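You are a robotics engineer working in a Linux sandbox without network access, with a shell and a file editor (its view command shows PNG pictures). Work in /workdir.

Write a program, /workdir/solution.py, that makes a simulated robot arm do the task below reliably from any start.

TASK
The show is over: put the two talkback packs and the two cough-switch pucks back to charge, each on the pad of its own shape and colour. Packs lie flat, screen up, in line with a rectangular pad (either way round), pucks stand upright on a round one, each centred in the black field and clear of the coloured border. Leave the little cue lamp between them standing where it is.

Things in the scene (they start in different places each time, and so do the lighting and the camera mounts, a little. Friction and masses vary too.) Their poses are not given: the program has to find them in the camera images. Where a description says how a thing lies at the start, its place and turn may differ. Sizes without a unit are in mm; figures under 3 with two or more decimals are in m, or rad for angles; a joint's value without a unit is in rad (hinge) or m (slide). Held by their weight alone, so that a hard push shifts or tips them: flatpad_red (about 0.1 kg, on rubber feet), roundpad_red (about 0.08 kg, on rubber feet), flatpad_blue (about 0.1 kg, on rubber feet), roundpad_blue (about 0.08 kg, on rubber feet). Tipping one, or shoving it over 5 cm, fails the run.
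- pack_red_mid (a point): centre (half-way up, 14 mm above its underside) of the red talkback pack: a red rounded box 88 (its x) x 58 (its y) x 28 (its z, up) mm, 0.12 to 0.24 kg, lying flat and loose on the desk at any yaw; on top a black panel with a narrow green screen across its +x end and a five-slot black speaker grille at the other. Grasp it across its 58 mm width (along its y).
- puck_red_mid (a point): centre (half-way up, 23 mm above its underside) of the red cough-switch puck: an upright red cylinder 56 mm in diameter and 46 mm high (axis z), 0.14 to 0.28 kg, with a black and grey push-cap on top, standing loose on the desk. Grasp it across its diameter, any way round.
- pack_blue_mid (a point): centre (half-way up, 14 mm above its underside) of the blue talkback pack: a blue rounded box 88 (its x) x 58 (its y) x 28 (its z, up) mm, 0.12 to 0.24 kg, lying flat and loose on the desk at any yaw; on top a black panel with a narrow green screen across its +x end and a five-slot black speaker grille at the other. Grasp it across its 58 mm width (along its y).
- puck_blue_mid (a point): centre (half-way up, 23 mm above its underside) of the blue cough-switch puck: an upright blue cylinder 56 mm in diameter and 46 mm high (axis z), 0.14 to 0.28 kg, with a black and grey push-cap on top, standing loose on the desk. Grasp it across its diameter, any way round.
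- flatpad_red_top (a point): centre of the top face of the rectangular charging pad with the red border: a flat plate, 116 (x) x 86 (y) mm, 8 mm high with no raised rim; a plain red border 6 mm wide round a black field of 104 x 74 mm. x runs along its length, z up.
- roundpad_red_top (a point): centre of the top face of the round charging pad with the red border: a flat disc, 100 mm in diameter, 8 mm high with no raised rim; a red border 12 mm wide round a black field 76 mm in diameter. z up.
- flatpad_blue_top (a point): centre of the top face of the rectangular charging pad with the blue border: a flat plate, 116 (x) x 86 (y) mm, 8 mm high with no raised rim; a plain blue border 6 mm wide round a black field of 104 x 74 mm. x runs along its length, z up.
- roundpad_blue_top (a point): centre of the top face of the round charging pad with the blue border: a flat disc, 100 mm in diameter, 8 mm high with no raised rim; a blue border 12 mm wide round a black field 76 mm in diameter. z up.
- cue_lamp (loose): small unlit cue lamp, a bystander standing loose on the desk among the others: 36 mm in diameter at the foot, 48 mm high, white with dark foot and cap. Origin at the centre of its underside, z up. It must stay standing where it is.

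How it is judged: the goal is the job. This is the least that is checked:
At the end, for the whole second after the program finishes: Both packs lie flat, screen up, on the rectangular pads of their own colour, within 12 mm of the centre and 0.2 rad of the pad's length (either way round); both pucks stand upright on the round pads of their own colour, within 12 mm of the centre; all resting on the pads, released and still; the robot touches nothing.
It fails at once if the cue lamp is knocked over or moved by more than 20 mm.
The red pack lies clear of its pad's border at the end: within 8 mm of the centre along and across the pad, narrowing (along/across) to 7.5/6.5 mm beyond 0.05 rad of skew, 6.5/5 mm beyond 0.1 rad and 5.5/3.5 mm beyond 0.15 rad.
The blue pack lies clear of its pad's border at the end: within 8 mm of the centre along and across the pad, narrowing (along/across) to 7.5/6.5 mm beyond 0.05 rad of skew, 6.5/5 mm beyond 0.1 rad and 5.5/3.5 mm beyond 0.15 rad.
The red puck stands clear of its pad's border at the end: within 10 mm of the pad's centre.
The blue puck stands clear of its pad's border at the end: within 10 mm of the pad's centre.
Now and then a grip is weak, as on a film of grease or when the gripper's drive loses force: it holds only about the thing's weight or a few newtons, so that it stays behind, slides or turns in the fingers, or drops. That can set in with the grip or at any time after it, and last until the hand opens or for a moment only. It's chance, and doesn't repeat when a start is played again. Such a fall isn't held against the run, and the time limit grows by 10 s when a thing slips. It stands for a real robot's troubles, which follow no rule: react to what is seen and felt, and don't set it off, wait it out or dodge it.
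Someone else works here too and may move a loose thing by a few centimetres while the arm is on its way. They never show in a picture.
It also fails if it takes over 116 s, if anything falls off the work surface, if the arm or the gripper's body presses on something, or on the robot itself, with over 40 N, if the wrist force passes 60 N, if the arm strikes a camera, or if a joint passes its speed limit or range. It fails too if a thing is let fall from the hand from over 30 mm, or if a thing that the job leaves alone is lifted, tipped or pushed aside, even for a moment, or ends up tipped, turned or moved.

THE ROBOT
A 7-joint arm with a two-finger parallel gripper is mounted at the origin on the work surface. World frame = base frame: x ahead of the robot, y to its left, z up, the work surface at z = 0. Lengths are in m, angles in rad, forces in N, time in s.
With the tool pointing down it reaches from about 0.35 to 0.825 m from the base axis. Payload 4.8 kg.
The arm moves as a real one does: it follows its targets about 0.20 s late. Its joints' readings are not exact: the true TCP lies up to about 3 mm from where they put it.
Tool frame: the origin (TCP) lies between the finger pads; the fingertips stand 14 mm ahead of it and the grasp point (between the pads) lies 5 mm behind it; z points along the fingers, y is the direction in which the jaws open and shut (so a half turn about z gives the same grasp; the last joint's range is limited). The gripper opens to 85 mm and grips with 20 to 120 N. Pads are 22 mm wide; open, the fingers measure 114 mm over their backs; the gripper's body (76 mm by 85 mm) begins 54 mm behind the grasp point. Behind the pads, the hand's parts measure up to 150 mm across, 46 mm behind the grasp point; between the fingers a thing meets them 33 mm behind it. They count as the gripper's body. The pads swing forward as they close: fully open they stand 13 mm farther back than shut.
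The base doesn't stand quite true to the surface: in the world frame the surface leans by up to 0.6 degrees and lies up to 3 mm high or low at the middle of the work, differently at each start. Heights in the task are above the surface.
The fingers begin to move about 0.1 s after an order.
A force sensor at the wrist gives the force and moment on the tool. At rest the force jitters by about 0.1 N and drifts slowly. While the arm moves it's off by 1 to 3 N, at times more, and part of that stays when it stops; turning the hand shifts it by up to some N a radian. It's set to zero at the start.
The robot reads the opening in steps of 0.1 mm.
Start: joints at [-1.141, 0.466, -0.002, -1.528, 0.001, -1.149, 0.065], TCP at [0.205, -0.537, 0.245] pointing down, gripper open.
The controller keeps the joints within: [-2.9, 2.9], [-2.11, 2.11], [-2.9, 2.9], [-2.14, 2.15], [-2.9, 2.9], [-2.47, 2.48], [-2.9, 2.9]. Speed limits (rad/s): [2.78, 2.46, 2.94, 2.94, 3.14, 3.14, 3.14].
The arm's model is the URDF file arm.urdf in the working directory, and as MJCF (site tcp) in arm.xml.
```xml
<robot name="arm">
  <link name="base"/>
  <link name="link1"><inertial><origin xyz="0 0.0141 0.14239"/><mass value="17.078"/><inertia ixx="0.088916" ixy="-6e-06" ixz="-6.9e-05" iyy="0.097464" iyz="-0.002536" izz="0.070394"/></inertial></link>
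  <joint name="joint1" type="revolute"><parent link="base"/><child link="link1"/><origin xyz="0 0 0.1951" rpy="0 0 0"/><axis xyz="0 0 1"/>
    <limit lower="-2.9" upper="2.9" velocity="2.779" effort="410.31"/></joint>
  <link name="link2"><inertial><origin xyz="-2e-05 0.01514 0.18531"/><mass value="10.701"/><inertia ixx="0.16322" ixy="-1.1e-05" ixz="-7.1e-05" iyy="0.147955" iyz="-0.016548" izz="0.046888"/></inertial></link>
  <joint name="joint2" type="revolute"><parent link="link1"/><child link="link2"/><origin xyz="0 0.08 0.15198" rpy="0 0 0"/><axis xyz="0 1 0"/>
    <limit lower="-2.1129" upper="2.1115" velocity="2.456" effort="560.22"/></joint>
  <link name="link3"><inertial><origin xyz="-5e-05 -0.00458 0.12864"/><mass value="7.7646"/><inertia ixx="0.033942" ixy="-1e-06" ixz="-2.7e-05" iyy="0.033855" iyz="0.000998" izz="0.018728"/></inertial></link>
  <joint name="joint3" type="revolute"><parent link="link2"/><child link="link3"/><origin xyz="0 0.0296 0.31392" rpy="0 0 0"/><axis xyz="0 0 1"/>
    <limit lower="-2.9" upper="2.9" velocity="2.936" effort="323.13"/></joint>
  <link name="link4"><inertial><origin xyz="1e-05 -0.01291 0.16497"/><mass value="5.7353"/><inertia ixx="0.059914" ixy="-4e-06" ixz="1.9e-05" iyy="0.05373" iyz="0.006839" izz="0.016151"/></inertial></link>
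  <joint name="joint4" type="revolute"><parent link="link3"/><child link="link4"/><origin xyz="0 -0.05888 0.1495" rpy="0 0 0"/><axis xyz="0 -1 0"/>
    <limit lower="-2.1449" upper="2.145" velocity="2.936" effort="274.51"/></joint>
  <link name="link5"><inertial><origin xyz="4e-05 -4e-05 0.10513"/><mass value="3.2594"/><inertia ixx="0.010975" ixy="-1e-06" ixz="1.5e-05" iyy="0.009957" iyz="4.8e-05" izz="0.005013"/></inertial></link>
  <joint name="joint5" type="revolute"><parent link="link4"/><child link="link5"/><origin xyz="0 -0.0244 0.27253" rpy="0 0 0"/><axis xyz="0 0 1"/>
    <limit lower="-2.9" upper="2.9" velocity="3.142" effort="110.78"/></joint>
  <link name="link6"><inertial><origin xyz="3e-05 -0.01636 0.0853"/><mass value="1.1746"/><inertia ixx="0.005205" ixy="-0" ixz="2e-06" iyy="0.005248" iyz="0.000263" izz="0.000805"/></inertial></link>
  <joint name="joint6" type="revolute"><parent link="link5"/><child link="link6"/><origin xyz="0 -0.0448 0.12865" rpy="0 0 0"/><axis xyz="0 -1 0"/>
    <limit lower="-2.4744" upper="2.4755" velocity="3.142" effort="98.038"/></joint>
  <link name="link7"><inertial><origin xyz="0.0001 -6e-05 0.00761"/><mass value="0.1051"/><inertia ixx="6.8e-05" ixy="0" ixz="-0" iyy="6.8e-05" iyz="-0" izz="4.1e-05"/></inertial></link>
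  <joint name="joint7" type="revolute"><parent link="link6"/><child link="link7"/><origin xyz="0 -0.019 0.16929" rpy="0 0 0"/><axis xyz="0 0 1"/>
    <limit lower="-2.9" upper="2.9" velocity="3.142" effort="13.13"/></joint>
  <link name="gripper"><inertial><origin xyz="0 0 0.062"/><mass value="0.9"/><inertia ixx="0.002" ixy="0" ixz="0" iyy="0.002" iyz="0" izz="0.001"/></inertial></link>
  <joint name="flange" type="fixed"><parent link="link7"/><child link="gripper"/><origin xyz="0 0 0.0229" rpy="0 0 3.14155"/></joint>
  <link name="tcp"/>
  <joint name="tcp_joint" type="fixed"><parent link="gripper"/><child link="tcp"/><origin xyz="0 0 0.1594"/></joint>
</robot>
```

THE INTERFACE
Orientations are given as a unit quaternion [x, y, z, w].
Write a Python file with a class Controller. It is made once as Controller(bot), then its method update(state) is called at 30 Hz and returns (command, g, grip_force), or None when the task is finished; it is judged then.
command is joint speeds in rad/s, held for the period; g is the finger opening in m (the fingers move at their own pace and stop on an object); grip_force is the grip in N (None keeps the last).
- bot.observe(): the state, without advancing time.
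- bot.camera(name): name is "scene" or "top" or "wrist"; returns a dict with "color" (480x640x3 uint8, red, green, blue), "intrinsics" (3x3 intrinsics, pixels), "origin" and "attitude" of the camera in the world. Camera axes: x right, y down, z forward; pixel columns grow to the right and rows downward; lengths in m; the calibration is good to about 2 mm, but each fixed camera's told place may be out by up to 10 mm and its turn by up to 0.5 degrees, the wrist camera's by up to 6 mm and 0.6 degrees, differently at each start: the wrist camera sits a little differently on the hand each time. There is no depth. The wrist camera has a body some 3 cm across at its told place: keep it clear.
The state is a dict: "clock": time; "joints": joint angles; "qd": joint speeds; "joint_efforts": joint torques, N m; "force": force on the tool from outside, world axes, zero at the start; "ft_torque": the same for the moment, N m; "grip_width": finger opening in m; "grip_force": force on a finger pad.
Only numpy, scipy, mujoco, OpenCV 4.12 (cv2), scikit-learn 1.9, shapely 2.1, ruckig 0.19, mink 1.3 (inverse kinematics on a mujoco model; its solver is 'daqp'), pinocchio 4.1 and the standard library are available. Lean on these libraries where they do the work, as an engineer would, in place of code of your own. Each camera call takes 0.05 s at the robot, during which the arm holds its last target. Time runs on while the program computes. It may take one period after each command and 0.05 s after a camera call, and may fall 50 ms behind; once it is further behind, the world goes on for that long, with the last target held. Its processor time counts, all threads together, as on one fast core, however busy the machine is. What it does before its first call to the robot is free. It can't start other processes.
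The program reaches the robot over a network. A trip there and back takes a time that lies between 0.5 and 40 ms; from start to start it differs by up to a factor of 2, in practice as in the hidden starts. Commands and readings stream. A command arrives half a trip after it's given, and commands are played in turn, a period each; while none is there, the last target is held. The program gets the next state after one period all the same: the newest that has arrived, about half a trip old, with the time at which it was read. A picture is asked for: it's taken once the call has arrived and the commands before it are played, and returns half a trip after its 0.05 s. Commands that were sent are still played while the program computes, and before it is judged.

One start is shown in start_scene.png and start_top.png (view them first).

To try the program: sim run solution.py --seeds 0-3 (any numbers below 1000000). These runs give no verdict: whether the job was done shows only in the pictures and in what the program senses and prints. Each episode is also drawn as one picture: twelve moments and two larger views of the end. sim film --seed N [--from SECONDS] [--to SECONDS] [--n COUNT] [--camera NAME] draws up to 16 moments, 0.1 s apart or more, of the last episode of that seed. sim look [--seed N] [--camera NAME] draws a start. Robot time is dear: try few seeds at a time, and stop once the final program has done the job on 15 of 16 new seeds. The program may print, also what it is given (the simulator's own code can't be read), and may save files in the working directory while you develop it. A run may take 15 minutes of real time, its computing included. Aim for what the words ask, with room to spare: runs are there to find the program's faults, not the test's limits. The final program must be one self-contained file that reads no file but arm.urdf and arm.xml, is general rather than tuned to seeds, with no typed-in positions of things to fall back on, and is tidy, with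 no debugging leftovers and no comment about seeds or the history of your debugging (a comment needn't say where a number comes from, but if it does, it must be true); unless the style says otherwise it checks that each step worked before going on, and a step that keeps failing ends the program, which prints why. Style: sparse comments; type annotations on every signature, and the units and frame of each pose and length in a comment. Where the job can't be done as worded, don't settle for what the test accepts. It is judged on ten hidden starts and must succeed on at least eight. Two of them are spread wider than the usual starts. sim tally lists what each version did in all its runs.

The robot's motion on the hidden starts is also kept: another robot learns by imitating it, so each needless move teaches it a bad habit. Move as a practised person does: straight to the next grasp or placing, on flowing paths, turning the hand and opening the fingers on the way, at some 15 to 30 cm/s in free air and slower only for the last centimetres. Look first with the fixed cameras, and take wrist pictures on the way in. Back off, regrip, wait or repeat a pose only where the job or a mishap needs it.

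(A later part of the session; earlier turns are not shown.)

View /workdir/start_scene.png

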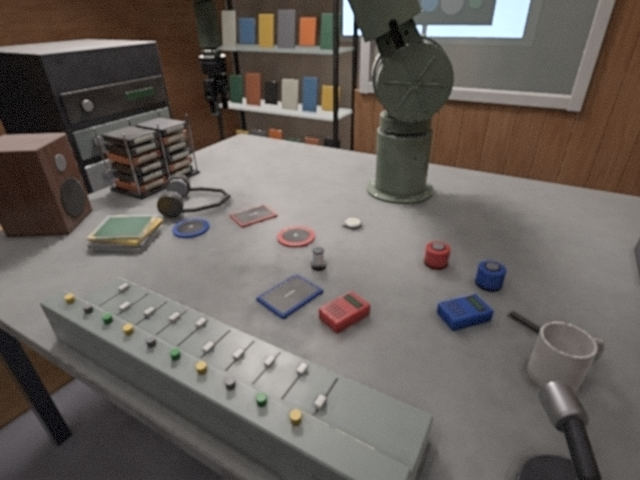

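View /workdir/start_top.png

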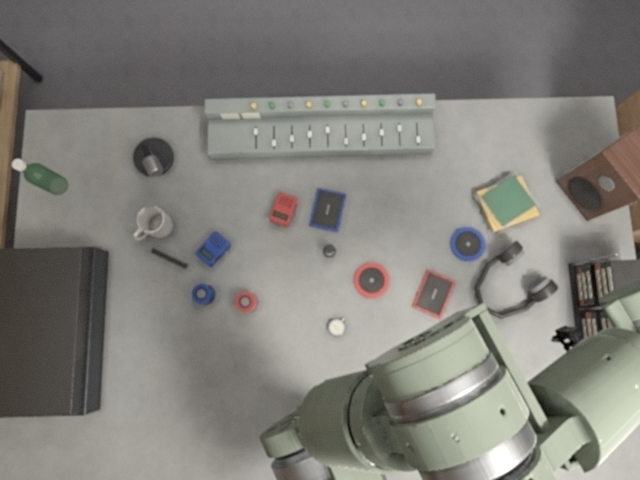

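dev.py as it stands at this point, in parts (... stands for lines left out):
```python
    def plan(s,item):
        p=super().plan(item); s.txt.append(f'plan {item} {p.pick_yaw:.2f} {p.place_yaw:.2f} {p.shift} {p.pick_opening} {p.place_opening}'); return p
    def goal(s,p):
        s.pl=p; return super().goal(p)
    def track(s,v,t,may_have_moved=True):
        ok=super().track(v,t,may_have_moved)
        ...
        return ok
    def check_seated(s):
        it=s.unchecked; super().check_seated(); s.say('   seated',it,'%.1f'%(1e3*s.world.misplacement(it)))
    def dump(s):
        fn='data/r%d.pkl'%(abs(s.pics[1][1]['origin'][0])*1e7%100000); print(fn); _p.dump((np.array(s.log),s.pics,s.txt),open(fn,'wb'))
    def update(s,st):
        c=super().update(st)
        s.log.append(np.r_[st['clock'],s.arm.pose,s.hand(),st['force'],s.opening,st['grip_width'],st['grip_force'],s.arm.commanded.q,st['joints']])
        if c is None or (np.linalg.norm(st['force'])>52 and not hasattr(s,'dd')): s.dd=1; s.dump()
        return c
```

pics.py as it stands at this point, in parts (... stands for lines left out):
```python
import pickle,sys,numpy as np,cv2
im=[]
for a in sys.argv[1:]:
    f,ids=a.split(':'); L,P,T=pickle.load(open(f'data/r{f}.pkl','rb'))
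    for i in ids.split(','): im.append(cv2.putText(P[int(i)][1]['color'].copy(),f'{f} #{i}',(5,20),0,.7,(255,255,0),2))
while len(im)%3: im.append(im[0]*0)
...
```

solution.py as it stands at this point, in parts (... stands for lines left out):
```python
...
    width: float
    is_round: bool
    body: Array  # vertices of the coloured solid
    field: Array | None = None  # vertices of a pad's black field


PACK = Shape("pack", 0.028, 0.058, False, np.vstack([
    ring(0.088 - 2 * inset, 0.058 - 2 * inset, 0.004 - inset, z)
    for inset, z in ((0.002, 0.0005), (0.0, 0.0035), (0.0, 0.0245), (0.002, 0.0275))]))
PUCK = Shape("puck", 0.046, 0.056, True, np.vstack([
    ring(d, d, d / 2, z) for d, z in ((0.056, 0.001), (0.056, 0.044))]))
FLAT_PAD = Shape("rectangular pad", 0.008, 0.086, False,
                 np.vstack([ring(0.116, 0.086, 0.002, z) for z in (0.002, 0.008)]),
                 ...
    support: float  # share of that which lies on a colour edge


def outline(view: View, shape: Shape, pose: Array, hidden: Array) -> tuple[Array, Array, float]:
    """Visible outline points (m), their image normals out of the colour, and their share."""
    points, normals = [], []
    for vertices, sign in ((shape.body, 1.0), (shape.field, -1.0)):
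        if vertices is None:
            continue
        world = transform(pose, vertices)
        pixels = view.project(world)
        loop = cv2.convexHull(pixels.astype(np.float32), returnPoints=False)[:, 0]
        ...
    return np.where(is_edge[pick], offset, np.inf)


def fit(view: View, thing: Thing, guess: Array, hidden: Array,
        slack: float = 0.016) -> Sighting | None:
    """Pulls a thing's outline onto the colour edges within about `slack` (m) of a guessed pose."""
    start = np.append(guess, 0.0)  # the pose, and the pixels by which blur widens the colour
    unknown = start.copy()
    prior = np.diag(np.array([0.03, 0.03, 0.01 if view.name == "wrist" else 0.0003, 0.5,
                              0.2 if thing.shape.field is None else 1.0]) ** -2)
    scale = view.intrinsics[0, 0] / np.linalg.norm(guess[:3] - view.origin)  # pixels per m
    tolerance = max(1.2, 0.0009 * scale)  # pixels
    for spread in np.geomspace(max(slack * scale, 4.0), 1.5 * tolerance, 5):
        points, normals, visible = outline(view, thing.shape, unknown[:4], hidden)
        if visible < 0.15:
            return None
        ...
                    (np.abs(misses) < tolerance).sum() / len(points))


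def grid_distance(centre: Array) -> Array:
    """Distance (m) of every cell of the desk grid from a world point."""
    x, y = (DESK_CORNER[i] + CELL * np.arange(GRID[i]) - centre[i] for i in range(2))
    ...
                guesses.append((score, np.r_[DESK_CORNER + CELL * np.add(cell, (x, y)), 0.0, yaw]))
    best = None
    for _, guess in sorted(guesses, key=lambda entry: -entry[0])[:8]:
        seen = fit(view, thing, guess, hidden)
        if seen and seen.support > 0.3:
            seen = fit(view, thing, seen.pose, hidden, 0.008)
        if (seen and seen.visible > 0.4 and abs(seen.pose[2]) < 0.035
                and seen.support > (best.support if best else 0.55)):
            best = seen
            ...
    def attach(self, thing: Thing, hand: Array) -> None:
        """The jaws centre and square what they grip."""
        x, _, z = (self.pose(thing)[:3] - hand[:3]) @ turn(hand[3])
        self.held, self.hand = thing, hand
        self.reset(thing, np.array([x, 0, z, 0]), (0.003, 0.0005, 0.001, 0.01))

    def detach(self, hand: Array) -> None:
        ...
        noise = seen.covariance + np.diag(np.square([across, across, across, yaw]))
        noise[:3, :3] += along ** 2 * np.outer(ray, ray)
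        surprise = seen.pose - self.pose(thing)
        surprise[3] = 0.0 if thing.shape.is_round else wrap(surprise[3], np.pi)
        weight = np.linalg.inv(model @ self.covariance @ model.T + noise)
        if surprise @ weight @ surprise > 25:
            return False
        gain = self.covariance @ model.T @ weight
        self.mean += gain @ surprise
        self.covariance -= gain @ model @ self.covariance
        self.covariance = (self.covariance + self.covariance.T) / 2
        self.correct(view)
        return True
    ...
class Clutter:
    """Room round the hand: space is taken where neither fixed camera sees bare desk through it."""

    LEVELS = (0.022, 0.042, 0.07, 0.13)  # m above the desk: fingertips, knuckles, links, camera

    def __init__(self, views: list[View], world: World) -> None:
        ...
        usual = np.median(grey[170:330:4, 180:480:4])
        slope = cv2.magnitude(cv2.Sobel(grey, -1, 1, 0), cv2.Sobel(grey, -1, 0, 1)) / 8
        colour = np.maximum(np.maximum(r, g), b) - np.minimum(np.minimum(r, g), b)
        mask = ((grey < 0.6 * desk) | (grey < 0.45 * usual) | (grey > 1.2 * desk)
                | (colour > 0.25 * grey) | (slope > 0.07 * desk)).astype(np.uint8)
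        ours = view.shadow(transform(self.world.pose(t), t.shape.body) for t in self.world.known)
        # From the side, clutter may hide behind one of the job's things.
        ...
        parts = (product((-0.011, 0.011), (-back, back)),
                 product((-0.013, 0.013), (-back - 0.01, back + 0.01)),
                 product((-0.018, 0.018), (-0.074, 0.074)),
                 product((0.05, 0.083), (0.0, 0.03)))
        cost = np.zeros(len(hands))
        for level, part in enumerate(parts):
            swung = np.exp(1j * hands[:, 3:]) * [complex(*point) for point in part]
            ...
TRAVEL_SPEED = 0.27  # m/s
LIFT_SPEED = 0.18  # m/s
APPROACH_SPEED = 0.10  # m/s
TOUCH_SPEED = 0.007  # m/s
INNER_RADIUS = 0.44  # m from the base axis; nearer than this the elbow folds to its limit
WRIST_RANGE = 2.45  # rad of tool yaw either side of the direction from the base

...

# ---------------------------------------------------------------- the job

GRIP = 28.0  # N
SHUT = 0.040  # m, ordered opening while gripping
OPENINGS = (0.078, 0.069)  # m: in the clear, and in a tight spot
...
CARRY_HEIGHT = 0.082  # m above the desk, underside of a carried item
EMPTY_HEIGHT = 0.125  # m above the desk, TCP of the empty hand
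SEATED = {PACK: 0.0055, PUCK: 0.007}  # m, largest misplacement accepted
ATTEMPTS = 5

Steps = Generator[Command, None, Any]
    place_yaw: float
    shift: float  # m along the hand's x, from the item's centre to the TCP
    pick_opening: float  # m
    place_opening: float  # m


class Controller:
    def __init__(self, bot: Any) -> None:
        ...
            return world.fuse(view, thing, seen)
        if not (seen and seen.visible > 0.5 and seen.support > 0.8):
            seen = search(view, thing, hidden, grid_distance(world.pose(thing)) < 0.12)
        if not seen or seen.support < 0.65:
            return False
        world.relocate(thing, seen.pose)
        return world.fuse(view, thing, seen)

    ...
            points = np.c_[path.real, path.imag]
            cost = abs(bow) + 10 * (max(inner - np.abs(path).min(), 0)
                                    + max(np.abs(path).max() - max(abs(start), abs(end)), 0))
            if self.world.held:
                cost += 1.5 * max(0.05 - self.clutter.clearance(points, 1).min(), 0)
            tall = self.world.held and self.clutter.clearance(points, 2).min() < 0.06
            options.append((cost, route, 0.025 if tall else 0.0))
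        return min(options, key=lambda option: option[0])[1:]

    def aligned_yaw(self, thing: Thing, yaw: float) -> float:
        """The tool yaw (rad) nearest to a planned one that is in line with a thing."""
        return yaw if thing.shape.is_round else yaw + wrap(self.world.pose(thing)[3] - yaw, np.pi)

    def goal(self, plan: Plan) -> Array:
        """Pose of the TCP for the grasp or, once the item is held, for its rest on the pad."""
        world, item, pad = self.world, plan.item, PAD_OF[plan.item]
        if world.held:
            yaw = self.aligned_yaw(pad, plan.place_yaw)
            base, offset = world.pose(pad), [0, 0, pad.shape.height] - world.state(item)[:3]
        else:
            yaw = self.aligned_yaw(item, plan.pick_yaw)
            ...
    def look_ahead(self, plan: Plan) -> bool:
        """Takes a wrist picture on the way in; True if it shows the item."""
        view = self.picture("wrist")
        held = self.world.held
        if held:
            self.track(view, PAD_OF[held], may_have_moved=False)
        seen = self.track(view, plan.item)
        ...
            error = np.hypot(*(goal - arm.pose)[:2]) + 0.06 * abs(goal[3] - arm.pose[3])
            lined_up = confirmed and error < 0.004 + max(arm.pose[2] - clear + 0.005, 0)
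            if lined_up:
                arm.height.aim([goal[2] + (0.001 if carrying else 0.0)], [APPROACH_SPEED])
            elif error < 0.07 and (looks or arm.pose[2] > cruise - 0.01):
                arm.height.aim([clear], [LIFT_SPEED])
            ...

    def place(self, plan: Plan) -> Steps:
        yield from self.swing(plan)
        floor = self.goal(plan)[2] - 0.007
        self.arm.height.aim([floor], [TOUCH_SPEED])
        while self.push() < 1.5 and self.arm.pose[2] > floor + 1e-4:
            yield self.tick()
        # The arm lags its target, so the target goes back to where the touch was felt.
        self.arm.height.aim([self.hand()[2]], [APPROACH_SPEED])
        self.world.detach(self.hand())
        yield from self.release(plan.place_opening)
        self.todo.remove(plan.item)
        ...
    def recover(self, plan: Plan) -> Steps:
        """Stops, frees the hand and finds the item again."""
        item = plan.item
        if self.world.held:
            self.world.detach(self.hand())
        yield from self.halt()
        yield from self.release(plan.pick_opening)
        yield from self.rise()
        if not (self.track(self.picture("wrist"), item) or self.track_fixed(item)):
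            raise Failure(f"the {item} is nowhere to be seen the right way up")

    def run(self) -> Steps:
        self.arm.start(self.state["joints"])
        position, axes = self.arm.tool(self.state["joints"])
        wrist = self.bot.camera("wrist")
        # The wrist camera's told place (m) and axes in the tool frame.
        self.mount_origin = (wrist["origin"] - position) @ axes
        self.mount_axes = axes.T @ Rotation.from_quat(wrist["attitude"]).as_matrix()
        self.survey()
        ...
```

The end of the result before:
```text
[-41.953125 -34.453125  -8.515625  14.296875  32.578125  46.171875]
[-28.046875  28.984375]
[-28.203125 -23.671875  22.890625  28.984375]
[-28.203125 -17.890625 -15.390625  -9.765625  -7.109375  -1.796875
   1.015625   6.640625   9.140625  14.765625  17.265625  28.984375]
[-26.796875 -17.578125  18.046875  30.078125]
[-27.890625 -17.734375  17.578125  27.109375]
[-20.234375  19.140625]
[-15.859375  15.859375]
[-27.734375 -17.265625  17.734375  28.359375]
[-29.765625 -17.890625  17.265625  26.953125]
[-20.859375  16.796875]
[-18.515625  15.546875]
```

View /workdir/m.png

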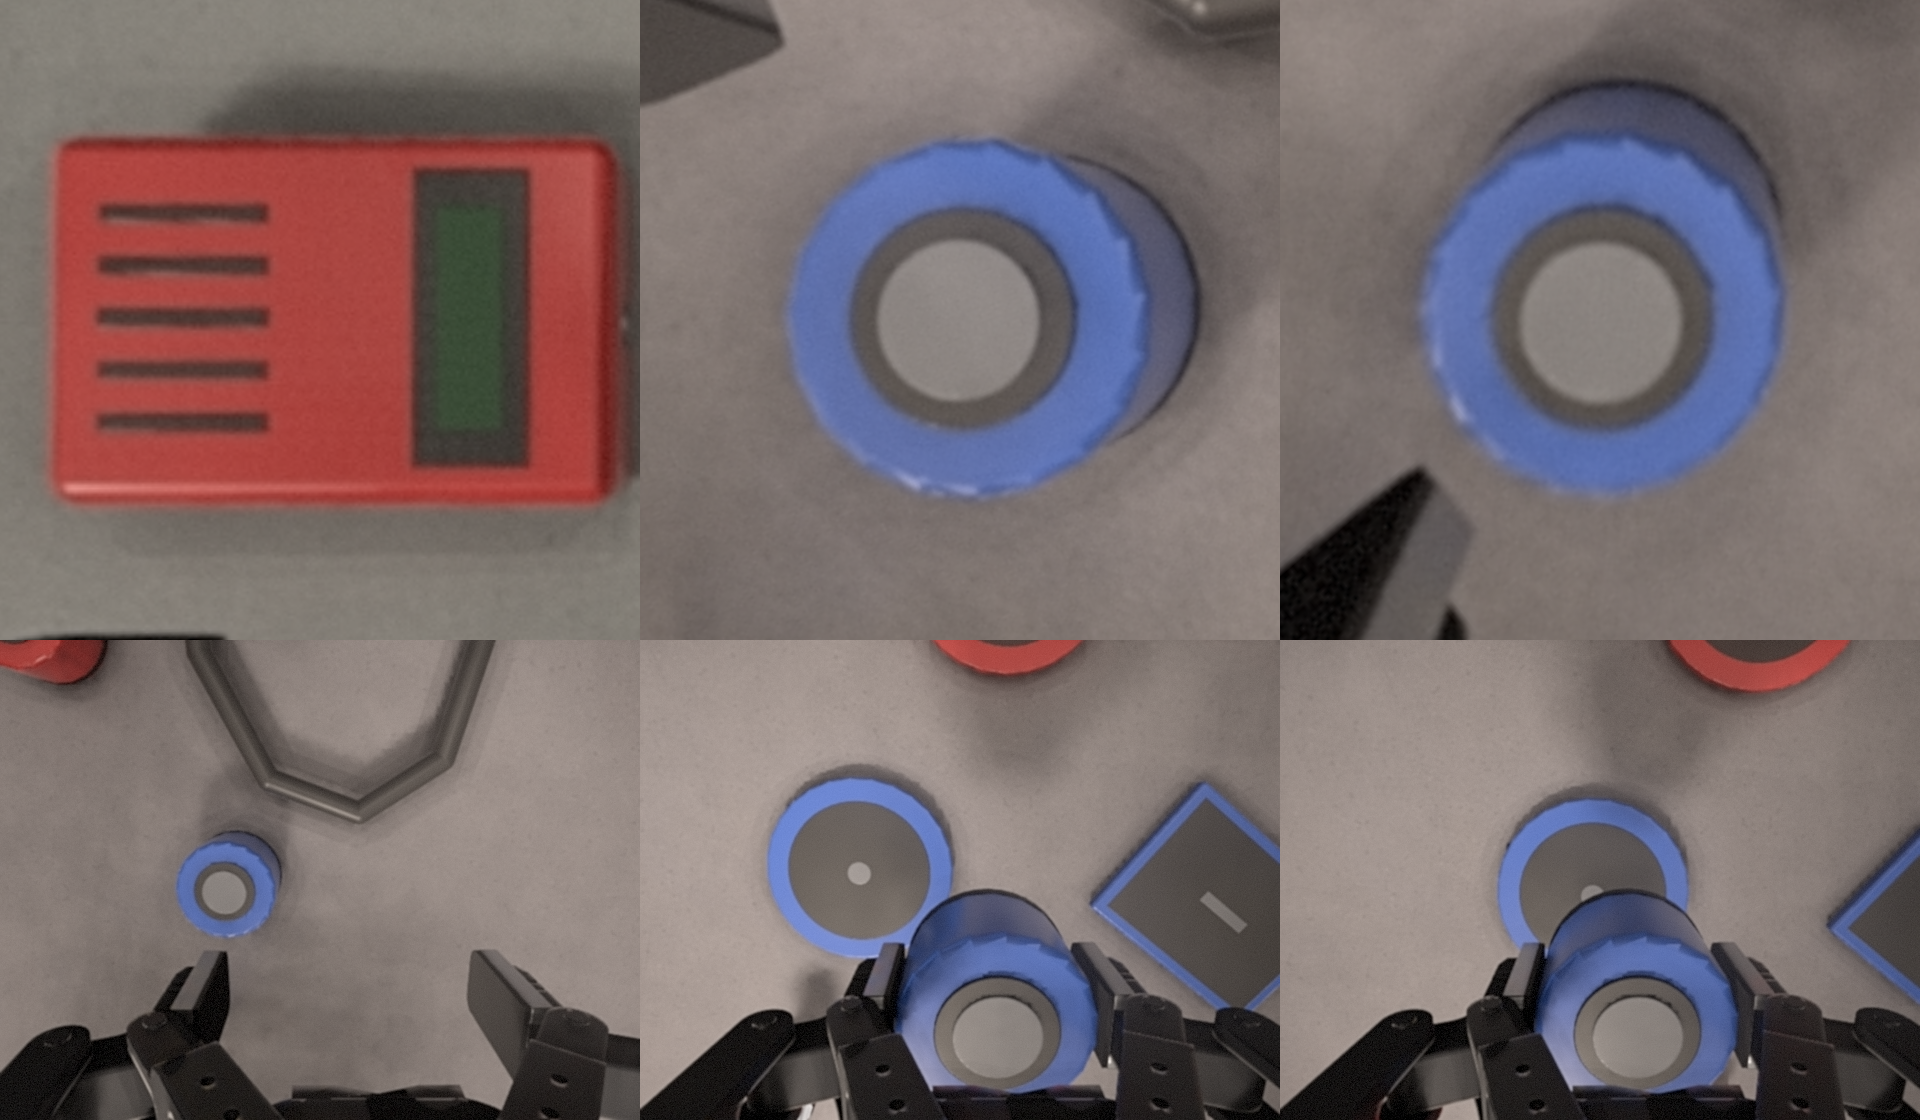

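```bash
cd /workdir; cat p1.py p2.py > solution.py; cat > ed.py <<'E'
s=open('solution.py').read()
def R(a,b):
    global s
    assert s.count(a)==1,(s.count(a),a)
    s=s.replace(a,b)
def B(a,b,new):
    global s
    i=s.index(a); j=s.index(b,i) if b else len(s); s=s[:i]+new+s[j:]
def W():
    open('solution.py','w').write(s); open('devsol.py','w').write(s+open('dev.py').read())
E
python - <<'E'
d=open('dev.py').read()
d=d.replace(">52 and not hasattr(s,'dd')): s.dd=1;",">45 and st['clock']>getattr(s,'dd',0)): s.dd=st['clock']+1;")
d=d.replace("    def dump(s):","""    def release(s,o):
        yield from super().release(o)
        L=np.array(s.log[-14:]); s.say('   released z',(L[-3:,7]-s.gz)*1e3,'peak %.1f'%(L[:,11].max()-L[0,11]))
    def dump(s):""").replace("s.pl=p; return super().goal(p)","s.pl=p; g=super().goal(p); s.gz=g[2]; return g")
open('dev.py','w').write(d)
from ed import *
R("    field: Array | None = None  # vertices of a pad's black field","    field: Array  # vertices of the black patch on top: screen panel, push-cap or charging field")
R("(0.002, 0.0275))]))","(0.002, 0.0275))]),\n    ring(0.018, 0.0464, 0.0005, 0.028) + [0.023, 0, 0])")
R("((0.056, 0.001), (0.056, 0.044))]))","((0.056, 0.0035), (0.056, 0.0435), (0.052, 0.046))]),\n    ring(0.035, 0.035, 0.0175, 0.046))")
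R("def outline(view: View, shape: Shape,","def outline(view: View, thing: Thing,")
R('''((shape.body, 1.0), (shape.field, -1.0)):
        if vertices is None:
            continue
''','''((thing.shape.body, 1.0), (thing.shape.field, -1.0)):
        if sign < 0 and thing in PAD_OF and view.name != "wrist":
            continue  # too small for the fixed cameras
''')
R("outline(view, thing.shape,","outline(view, thing,")
R("0.2 if thing.shape.field is None else","0.2 if thing in PAD_OF else")
R('''def fit(view: View, thing: Thing, guess: Array, hidden: Array,
        slack: float = 0.016) -> Sighting | None:''','''def snap(view: View, thing: Thing, guess: Array, hidden: Array, slack: float) -> Sighting | None:''')
R('''def grid_distance''','''def fit(view: View, thing: Thing, guess: Array, hidden: Array, slack: float) -> Sighting | None:
    """As snap, but a pack seen from close by is also tried with its screen at the other end."""
    seen = snap(view, thing, guess, hidden, slack)
    if seen and seen.support < 0.85 and thing.shape is PACK and view.name == "wrist":
        other = snap(view, thing, guess + [0, 0, 0, np.pi], hidden, slack)
        if other and other.support > seen.support:
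            return other
    return seen


def grid_distance''')
R("seen = fit(view, thing, guess, hidden)","seen = snap(view, thing, guess, hidden, 0.016)")
R("abs(seen.pose[2]) < 0.035","-0.012 < seen.pose[2] < 0.04")
R("np.array([x, 0, z, 0]), (0.003, 0.0005, 0.001, 0.01))","np.array([x, 0, z, yaw]), (0.003, 0.0005, 0.001, 0.01))")
R("        self.held, self.hand = thing, hand\n","        yaw = np.pi * round((self.pose(thing)[3] - hand[3]) / np.pi)\n        self.held, self.hand = thing, hand\n")
R('''        surprise[3] = 0.0 if thing.shape.is_round else wrap(surprise[3], np.pi)
''','''        half_turns = np.pi * round(surprise[3] / np.pi)
        surprise[3] = 0.0 if thing.shape.is_round else surprise[3] - half_turns
''')
R("        self.mean += gain @ surprise\n","        self.mean += gain @ surprise\n        self.mean[self.slot[thing]][3] += half_turns\n")
R("(0.022, 0.042, 0.07, 0.13)  # m above the desk: fingertips, knuckles, links, camera","(0.022, 0.042, 0.07)  # m above the desk: fingertips, knuckles, links")
R(''',
                 product((0.05, 0.083), (0.0, 0.03)))''',")")
R("grey < 0.6 * desk","grey < 0.55 * desk"); R("slope > 0.07","slope > 0.09")
R("TOUCH_SPEED = 0.007  # m/s\n","")
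R("GRIP = 28.0","GRIP = 24.0")
R("ATTEMPTS = 5","RELEASE_GAP = 0.003  # m; the arm is too stiff and too late to feel its way onto a pad\nATTEMPTS = 5")
R("    place_opening: float  # m\n","    place_opening: float  # m\n    gap: float = RELEASE_GAP  # m between item and pad when the fingers open\n")
R("[0, 0, pad.shape.height] - world.state(item)[:3]","[0, 0, pad.shape.height + plan.gap] - world.state(item)[:3]")
R("for its rest on the pad","for letting go on the pad")
R("[goal[2] + (0.001 if carrying else 0.0)]","[goal[2]]")
B("        floor = self.goal","        self.world.detach",'''        if self.push() > 3.0:
            self.arm.height.aim([self.hand()[2]])
''')
R('''        if not seen or seen.support < 0.65:
            return False
''','''        if not seen or seen.support < 0.7:
            return False
''')
B("        held = self.world.held\n        if held:","    def swing",'''        if self.world.held:
            before = self.world.state(plan.item)
            seen = self.track(view, plan.item)
            self.track(view, PAD_OF[plan.item], may_have_moved=False)
            # An item that has shifted in the fingers may also hang askew, and so lower.
            shifted = np.linalg.norm((self.world.state(plan.item) - before)[:3]) if seen else 1.0
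            if shifted > 0.003:
                plan.gap = max(plan.gap, RELEASE_GAP + min(shifted, 0.008))
            return seen
        seen = self.track(view, plan.item)
        for pad in PAD_OF.values():
            self.track(view, pad, may_have_moved=False)
        return seen

''')
W()
E
cat > rep.py <<'E'
import sys,pickle
for f in sys.argv[1:]:
    L,P,T=pickle.load(open(f'data/r{f}.pkl','rb')); print('\n'.join(t for t in T if ' top ' not in t and ' scene ' not in t))
E
sim run devsol.py --seeds 0-1 | grep -v 'released\|let go\|  seated'; python rep.py 1940 85462
```

```text
seed 0: ran (43.71 s, 0.05 s of it while the program computed)
  peaks (forces smoothed over 0.04 s; joint_speed as a share of its limit): {'wrist_N': 23.17, 'joint_speed': 0.35}
  printed:
    The blue puck is not seen centred on its pad
    The red puck is not seen centred on its pad
    27.93 MOVED blue puck [ 9.   6.3  5.2 81.3] # 23
    Setback: the red puck slipped out of the fingers
    All four are on their pads
    data/r1940.pkl
seed 1: ran (44.88 s, 0.1 s of it while the program computed)
  peaks (forces smoothed over 0.04 s; joint_speed as a share of its limit): {'wrist_N': 20.37, 'joint_speed': 0.4}
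  printed:
    7.94 unseen blue puck  # 7
    The blue puck is not seen centred on its pad
    20.01 unseen blue rectangular pad held # 15
    28.62 unseen red puck  # 22
    The red puck is not seen centred on its pad
    33.48 unseen blue puck  # 27
    The blue puck is not seen centred on its pad
    41.27 unseen blue round pad held # 35
    41.60 unseen blue round pad held # 36
    All four are on their pads
    data/r85462.pkl
seed 0 drawn, picture: /workdir/pics/film_18_0.png
seed 1 drawn, picture: /workdir/pics/film_18_1.png
2 run
plan red pack -0.41 -0.08 0.0 0.078 0.078
  2.45 #3 wrist red pack v0.94 s0.85 [-3.7  4.4 -1.5  1.2] 
  3.27 #4 wrist red pack v1.00 s0.90 [-1.  -2.   1.8  5.3] 
  5.94 #5 wrist red pack* v0.53 s0.83 [-0.2 -3.6  2.7  8.4] 
  5.94 #5 wrist red rectangular pad v0.20 s1.00 [-0.1 -0.2 -1.1  4.4] 
  6.30 #6 wrist red pack* v0.49 s0.80 [-0.1 -0.2  0.3  6.1] 
  6.30 #6 wrist red rectangular pad v0.40 s0.98 [ 0.6 -1.   0.8 -1.7] 
6.87 let go red pack err [-0.6 -1.2 15.1] push 0.3 inhand [ -0.4  -0.1 -16.6   4.7]
7.03    released z [9.2 6.7 4.7] peak 1.6
plan blue puck -0.09 -0.08 0.0 0.078 0.078
  7.80 #7 wrist red rectangular pad v0.78 s0.76 [ 0.4 -0.5  0.1 -3.2] 
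  7.80 #7 wrist red pack v0.88 s0.86 [-0.8  1.   7.7 -7.5] 
7.80    seated red pack 2.2
  8.29 #8 wrist blue puck v1.00 s0.98 [-4.1 -0.4 -5.8  0. ] 
  8.29 #8 wrist red rectangular pad v0.67 s0.99 [ 1.   0.2  1.2 -1.8] 
  8.85 #9 wrist blue puck v1.00 s0.99 [ 0.5 -0.  -2.2  0. ] 
  8.85 #9 wrist red rectangular pad v0.33 s1.00 [ 1.1 -0.4  1.  -1.9] 
  12.81 #10 wrist blue puck* v0.42 s1.00 [ 0.5 -0.4  0.9  0. ] 
  12.81 #10 wrist blue round pad v0.40 s0.98 [-0.7 -3.7 -2.3  0. ] 
  13.13 #11 wrist blue puck* v0.31 s1.00 [ 0.1 -0.2  0.4  0. ] 
  13.13 #11 wrist blue round pad v0.52 s0.97 [ 0.4 -1.2 -0.9  0. ] 
13.66 let go blue puck err [ 1.9  2.8 19.8] push 0.3 inhand [  0.5  -0.1 -22.3   0. ]
13.82    released z [13.3 10.2  7.5] peak 2.9
plan blue pack -1.36 0.14 0.0 0.078 0.078
  14.56 #12 wrist blue round pad v0.53 s0.71 [-0.3  0.2 -1.5  0. ] 
  14.56 #12 wrist blue puck v0.33 s0.70 [  2.  -12.3  -0.9   0. ] 
14.56    seated blue puck 10.4
  15.55 #13 wrist blue pack v1.00 s0.90 [-0.7 -3.  -2.3 -8.2] 
  16.21 #14 wrist blue pack v1.00 s0.80 [-0.1  0.4 -0.   0.5] 
  19.43 #15 wrist blue pack* v0.33 s0.90 [-0.   0.5  0.4 -4.5] 
  19.43 #15 wrist blue rectangular pad v0.71 s0.99 [0.8 0.3 0.  0.8] 
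  19.96 #16 wrist blue pack* v0.34 s0.88 [ 0.3  0.4  0.6 -4.8] 
  19.96 #16 wrist blue rectangular pad v0.44 s1.00 [-0.2  0.2  0.1  1.4] 
20.72 let go blue pack err [ 0.8  0.1 19.1] push -0.9 inhand [  -0.8    0.1  -16.4 3139.3]
20.88    released z [12.8 10.1  7.7] peak 1.4
plan red puck 0.20 0.24 0.0 0.078 0.078
  21.62 #17 wrist blue rectangular pad v0.87 s0.76 [-0.1 -0.2  0.3  0.9] 
  21.62 #17 wrist blue pack v0.75 s0.99 [ 0.4 -1.9  8.1  3.9] 
21.62    seated blue pack 2.0
  22.05 #18 wrist red puck v0.35 s0.86 [-2.7  1.2 -2.   0. ] 
  22.05 #18 wrist blue rectangular pad v0.61 s0.99 [ 0.2 -0.7  0.2  1.1] 
  22.71 #19 wrist red puck v1.00 s0.98 [-0.4 -1.7 -2.2  0. ] 
  22.71 #19 wrist blue rectangular pad v0.42 s1.00 [ 0.4 -1.4  0.3  0.2] 
  25.44 #20 wrist red puck* v0.43 s1.00 [-0.2 -0.4  0.   0. ] 
  25.44 #20 wrist red round pad v0.83 s0.99 [ 0.2  0.9 -0.4  0. ] 
  25.77 #21 wrist red puck* v0.38 s1.00 [-0.2 -0.4 -0.3  0. ] 
  25.77 #21 wrist red round pad v0.58 s0.98 [ 0.  -0.4 -0.5  0. ] 
26.33 let go red puck err [ 4.   1.7 20.1] push -0.0 inhand [ -0.3  -0.2 -22.6  -0. ]
26.50    released z [14.2 11.2  8.4] peak 1.4
plan blue puck 0.30 0.32 0.0 0.078 0.078
  27.23 #22 wrist red round pad v0.80 s0.85 [ 0.9 -0.3 -0.8  0. ] 
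  27.23 #22 wrist red puck v0.79 s0.89 [2.9 4.  6.4 0. ] 
27.23    seated red puck 8.7
  27.93 #23 wrist blue puck v0.48 s0.91 [9.  6.3 5.2 0. ] GATED
27.93 MOVED blue puck [ 9.   6.3  5.2 81.3] # 23
  27.93 #23 wrist blue puck v0.48 s0.93 [0.  0.  4.8 0. ] 
  27.93 #23 wrist blue round pad v0.28 s0.93 [-0.6  0.3 -1.8  0. ] 
  28.56 #24 wrist blue puck v0.70 s0.97 [ 3.1 -0.2  3.2  0. ] 
  28.56 #24 wrist blue round pad v0.53 s1.00 [ 1.1  0.3 -0.   0. ] 
  30.48 #25 wrist blue puck* v0.32 s0.98 [ 0.5 -0.1  2.1  0. ] 
  30.48 #25 wrist blue round pad v0.47 s1.00 [0.8 0.4 0.8 0. ] 
  30.84 #26 wrist blue puck* v0.29 s0.98 [0.4 0.  1.1 0. ] 
  30.84 #26 wrist blue round pad v0.57 s0.99 [ 0.7  0.3 -0.3  0. ] 
31.53 let go blue puck err [ 0.3  0.1 16.5] push 0.4 inhand [ -0.1  -0.1 -21.5  -0. ]
31.70    released z [10.7  8.1  5.9] peak 2.2
plan red puck 0.34 0.34 0.0 0.078 0.078
  32.43 #27 wrist blue round pad v0.56 s0.98 [ 0.  -0.2 -0.   0. ] 
  32.43 #27 wrist blue puck v0.65 s0.97 [-2.7 -1.7  7.   0. ] 
32.43    seated blue puck 3.1
  33.36 #28 wrist red puck v0.83 s0.87 [ 0.  -0.1 -1.1  0. ] 
  33.36 #28 wrist red round pad v0.75 s0.98 [ 0.4 -0.3 -1.5  0. ] 
  33.95 #29 wrist red puck v0.78 s0.96 [-1.7  0.2  0.9  0. ] 
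  33.95 #29 wrist red round pad v0.66 s1.00 [-0.3 -0.2 -0.7  0. ] 
35.81 let go red puck err [ 2.   3.2 42.6] push 0.1 inhand [ -0.4   0.  -22.4   0. ]
36.34    released z [73.3 73.3 73.3] peak 0.7
  37.01 #30 wrist red puck v0.86 s0.92 [3.1 1.6 4.8 0. ] 
plan red puck 0.34 0.34 0.0 0.078 0.078
  37.01 #31 wrist red puck v0.87 s0.91 [0.1 0.1 0.5 0. ] 
  37.01 #31 wrist red round pad v0.78 s0.96 [-0.3  0.1 -1.1  0. ] 
  37.89 #32 wrist red puck v0.78 s0.96 [-0.  -0.1  1.6  0. ] 
  37.89 #32 wrist red round pad v0.72 s1.00 [-0.3 -0.1 -0.7  0. ] 
  39.83 #33 wrist red puck* v0.29 s0.98 [0.4 0.1 3.2 0. ] 
  39.83 #33 wrist red round pad v0.53 s1.00 [-0.2 -0.1  0.   0. ] 
  40.25 #34 wrist red puck* v0.29 s0.98 [0.5 0.2 1.6 0. ] 
  40.25 #34 wrist red round pad v0.58 s1.00 [-0.2 -0.  -0.5  0. ] 
41.18 let go red puck err [0.3 0.6 8.7] push 0.2 inhand [ -0.1  -0.1 -21.1   0. ]
41.35    released z [6.4 5.4 4.5] peak 1.6
  42.35 #35 wrist red round pad v0.81 s0.98 [-0.2  0.2 -1.1  0. ] 
  42.35 #35 wrist red puck v0.80 s0.95 [0.2 2.  5.2 0. ] 
42.35    seated red puck 2.5
plan blue puck -0.09 -0.13 0.0 0.078 0.078
  1.49 #3 wrist blue puck v0.91 s0.95 [-4.5  4.2 -4.2  0. ] 
  2.22 #4 wrist blue puck v1.00 s0.98 [-2.7 -3.   1.8  0. ] 
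  6.17 #5 wrist blue puck* v0.38 s0.95 [-0.9 -0.7  2.   0. ] 
  6.17 #5 wrist blue round pad v0.98 s1.00 [ 1.5 -3.2 -0.7  0. ] 
  6.49 #6 wrist blue puck* v0.45 s0.77 [ 0.1 -0.   0.4  0. ] 
  6.49 #6 wrist blue round pad v0.62 s1.00 [ 0.1 -1.   0.2  0. ] 
7.04 let go blue puck err [ 3.  -0.8 19.4] push 0.1 inhand [ -1.5   0.  -22.   -0. ]
7.21    released z [13.6 10.9  8.5] peak 2.2
plan red pack -0.97 -0.24 -0.01 0.078 0.078
  7.94 #7 wrist blue round pad v0.81 s0.97 [ 4.5 -0.9  0.4  0. ] GATED
7.94 unseen blue puck  # 7
7.94    seated blue puck 3.1
  8.36 #8 wrist red pack v0.92 s0.89 [-2.1 -4.7  0.2  6.4] 
  8.36 #8 wrist blue round pad v0.72 s0.94 [ 4.7 -1.3 -1.3  0. ] GATED
  9.08 #9 wrist red pack v1.00 s0.82 [ 0.2 -1.2 -0.8 -0.4] 
  9.08 #9 wrist blue round pad v0.38 s1.00 [ 6.4 -1.2 -3.   0. ] GATED
  12.33 #10 wrist red pack* v0.45 s0.95 [ 1.4 -0.2  1.5 -5.7] 
  12.33 #10 wrist red rectangular pad v0.20 s0.97 [-0.3 -0.6 -0.2 -2.8] 
  12.66 #11 wrist red pack* v0.49 s0.96 [ 0.6  0.3  1.  -8.1] 
  12.66 #11 wrist red rectangular pad v0.36 s1.00 [ 0.8 -0.6  0.6  3. ] 
13.47 let go red pack err [ 0.8  0.6 17.5] push -0.4 inhand [  11.     0.1  -15.6 3137.3]
13.61    released z [14.3 11.3  8.5] peak 0.0
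plan blue pack 1.31 0.48 0.0 0.078 0.078
  14.34 #12 wrist red rectangular pad v0.79 s0.75 [ 0.7  0.   1.  -0.3] 
  14.34 #12 wrist red pack v0.83 s0.78 [-1.3 -2.2  8.2 47.4] 
14.34    seated red pack 3.7
  15.50 #13 wrist blue pack v0.99 s0.94 [ 1.2 -0.9 -4.5 -0.4] 
  15.50 #13 wrist red rectangular pad v0.15 s1.00 [-2.4  2.3  0.1 -3.8] 
  16.22 #14 wrist blue pack v1.00 s0.91 [-0.7 -0.1 -1.5 -0.9] 
  20.01 #15 wrist blue pack* v0.49 s0.93 [0.5 0.7 2.2 5.8] 
20.01 unseen blue rectangular pad held # 15
  20.32 #16 wrist blue pack* v0.48 s0.83 [0.1 0.2 0.8 6.5] 
  20.32 #16 wrist blue rectangular pad v0.31 s1.00 [ 1.4 -0.3  1.8  4.1] 
21.18 let go blue pack err [ 0.9  0.2 16.3] push -0.8 inhand [ -0.1   0.1 -16.8   4.3]
21.31    released z [13.2 10.3  7.6] peak 0.0
plan red puck 1.51 1.42 0.0 0.078 0.078
  22.04 #17 wrist blue rectangular pad v0.78 s0.91 [0.4 0.3 2.4 0.9] 
  22.04 #17 wrist blue pack v0.85 s0.83 [-2.1  1.6  9.  37.5] 
22.04    seated blue pack 3.7
  22.73 #18 wrist red puck v0.96 s0.99 [ 1.1 -2.3 -3.9  0. ] 
  22.73 #18 wrist blue rectangular pad v0.46 s1.00 [-0.1  1.6  0.7 -0.3] 
  23.48 #19 wrist red puck v1.00 s0.99 [ 0.7  1.  -1.2  0. ] 
  26.61 #20 wrist red puck* v0.49 s1.00 [-0.3 -0.1  1.5  0. ] 
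  26.61 #20 wrist red round pad v1.00 s1.00 [1.9 0.7 0.  0. ] 
  26.93 #21 wrist red puck* v0.44 s1.00 [-0.1  0.1  0.5  0. ] 
  26.93 #21 wrist red round pad v0.70 s0.99 [ 0.1 -0.4 -0.   0. ] 
27.72 let go red puck err [ 1.  -0.6 17.7] push -0.8 inhand [  0.3   0.1 -23.2  -0. ]
27.88    released z [11.2  8.4  6.1] peak 1.8
plan blue puck 1.29 1.29 0.0 0.078 0.078
28.62 unseen red puck  # 22
28.62    seated red puck 1.2
  28.87 #23 wrist blue puck v1.00 s0.71 [1.8 1.1 5.7 0. ] 
  28.87 #23 wrist red round pad v0.45 s0.78 [ 1.7 -2.6 -1.2  0. ] 
  28.87 #23 wrist blue round pad v0.81 s0.98 [ 4.   0.9 -0.5  0. ] 
  29.62 #24 wrist blue puck v0.67 s0.94 [ 1.2 -2.   0.9  0. ] 
  29.62 #24 wrist blue round pad v0.64 s0.98 [ 2.5 -0.4 -0.3  0. ] 
  31.51 #25 wrist blue puck* v0.28 s0.95 [-0.8 -1.   1.5  0. ] 
  31.51 #25 wrist blue round pad v0.55 s0.99 [ 0.5  0.1 -0.2  0. ] 
  31.89 #26 wrist blue puck* v0.30 s0.93 [-0.4  0.3  0.7  0. ] 
  31.89 #26 wrist blue round pad v0.58 s1.00 [ 0.4  0.1 -0.5  0. ] 
32.58 let go blue puck err [ 0.5 -0.1 16. ] push -0.6 inhand [ -1.8   0.3 -21.8  -0. ]
32.75    released z [10.3  7.8  5.6] peak 2.3
plan red puck 1.01 1.02 0.0 0.078 0.078
  33.48 #27 wrist blue round pad v0.74 s0.72 [-0.4  0.4  0.4  0. ] 
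33.48 unseen blue puck  # 27
33.48    seated blue puck 0.6
  33.73 #28 wrist red puck v0.44 s0.78 [-3.5 13.   6.1  0. ] 
  33.73 #28 wrist red round pad v0.51 s0.97 [ 1.1 -0.9 -0.3  0. ] 
  33.73 #28 wrist blue round pad v0.74 s0.83 [-4.5  5.  -0.2  0. ] GATED
  34.52 #29 wrist red puck v0.71 s0.87 [-1.3  1.9  1.1  0. ] 
  34.52 #29 wrist red round pad v0.67 s1.00 [0.7 0.2 0.4 0. ] 
  34.52 #29 wrist blue round pad v0.32 s0.96 [-5.2  5.9 -0.6  0. ] GATED
  36.38 #30 wrist red puck* v0.40 s0.96 [-0.3  0.4  2.3  0. ] 
  36.38 #30 wrist red round pad v0.48 s0.99 [ 0.9 -0.3  0.7  0. ] 
  36.69 #31 wrist red puck* v0.33 s0.92 [-0.2  0.5  1.1  0. ] 
  36.69 #31 wrist red round pad v0.58 s1.00 [ 0.8 -0.  -0.2  0. ] 
37.45 let go red puck err [ 0.4 -0.  15.7] push 0.2 inhand [ -0.1   0.3 -22.    0. ]
37.62    released z [10.3  8.   5.9] peak 2.5
plan blue puck 0.48 0.48 0.0 0.078 0.078
  38.35 #32 wrist red round pad v0.67 s0.97 [ 0.1 -0.1  0.4  0. ] 
  38.35 #32 wrist red puck v0.67 s0.87 [-2.3 -0.2  7.   0. ] 
38.35    seated red puck 2.0
  38.80 #33 wrist blue puck v0.49 s0.97 [-9.8  0.   6.2  0. ] 
  38.80 #33 wrist red round pad v0.57 s1.00 [ 0.6 -1.2 -0.8  0. ] 
  38.80 #33 wrist blue rectangular pad v0.18 s0.88 [-0.6 -1.8  0.2  9.8] 
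  38.80 #33 wrist blue round pad v0.67 s1.00 [-4.2  4.9 -0.7  0. ] GATED
  39.46 #34 wrist blue puck v0.67 s0.97 [ 1.3 -1.7  1.3  0. ] 
  39.46 #34 wrist red round pad v0.31 s0.96 [ 1.1 -2.3 -0.9  0. ] 
  39.46 #34 wrist blue round pad v0.64 s0.99 [-3.6  3.9 -0.6  0. ] GATED
  41.27 #35 wrist blue puck* v0.34 s0.90 [-0.5  0.2  1.   0. ] 
  41.27 #35 wrist blue round pad v0.56 s1.00 [-4.2  5.3 -0.6  0. ] GATED
41.27 unseen blue round pad held # 35
  41.60 #36 wrist blue puck* v0.34 s0.92 [0.  0.3 0.5 0. ] 
  41.60 #36 wrist blue round pad v0.56 s1.00 [-4.3  5.4 -0.6  0. ] GATED
41.60 unseen blue round pad held # 36
42.32 let go blue puck err [ 0.4 -0.5 17.2] push -0.1 inhand [ -1.1   0.2 -23.    0. ]
42.48    released z [11.5  9.1  6.9] peak 2.2
  43.52 #37 wrist blue round pad v0.76 s0.97 [-4.5  4.7 -0.8  0. ] GATED
  43.52 #37 wrist blue puck v0.77 s0.91 [-1.2 -0.7  4.6  0. ] 
43.52    seated blue puck 1.6
```

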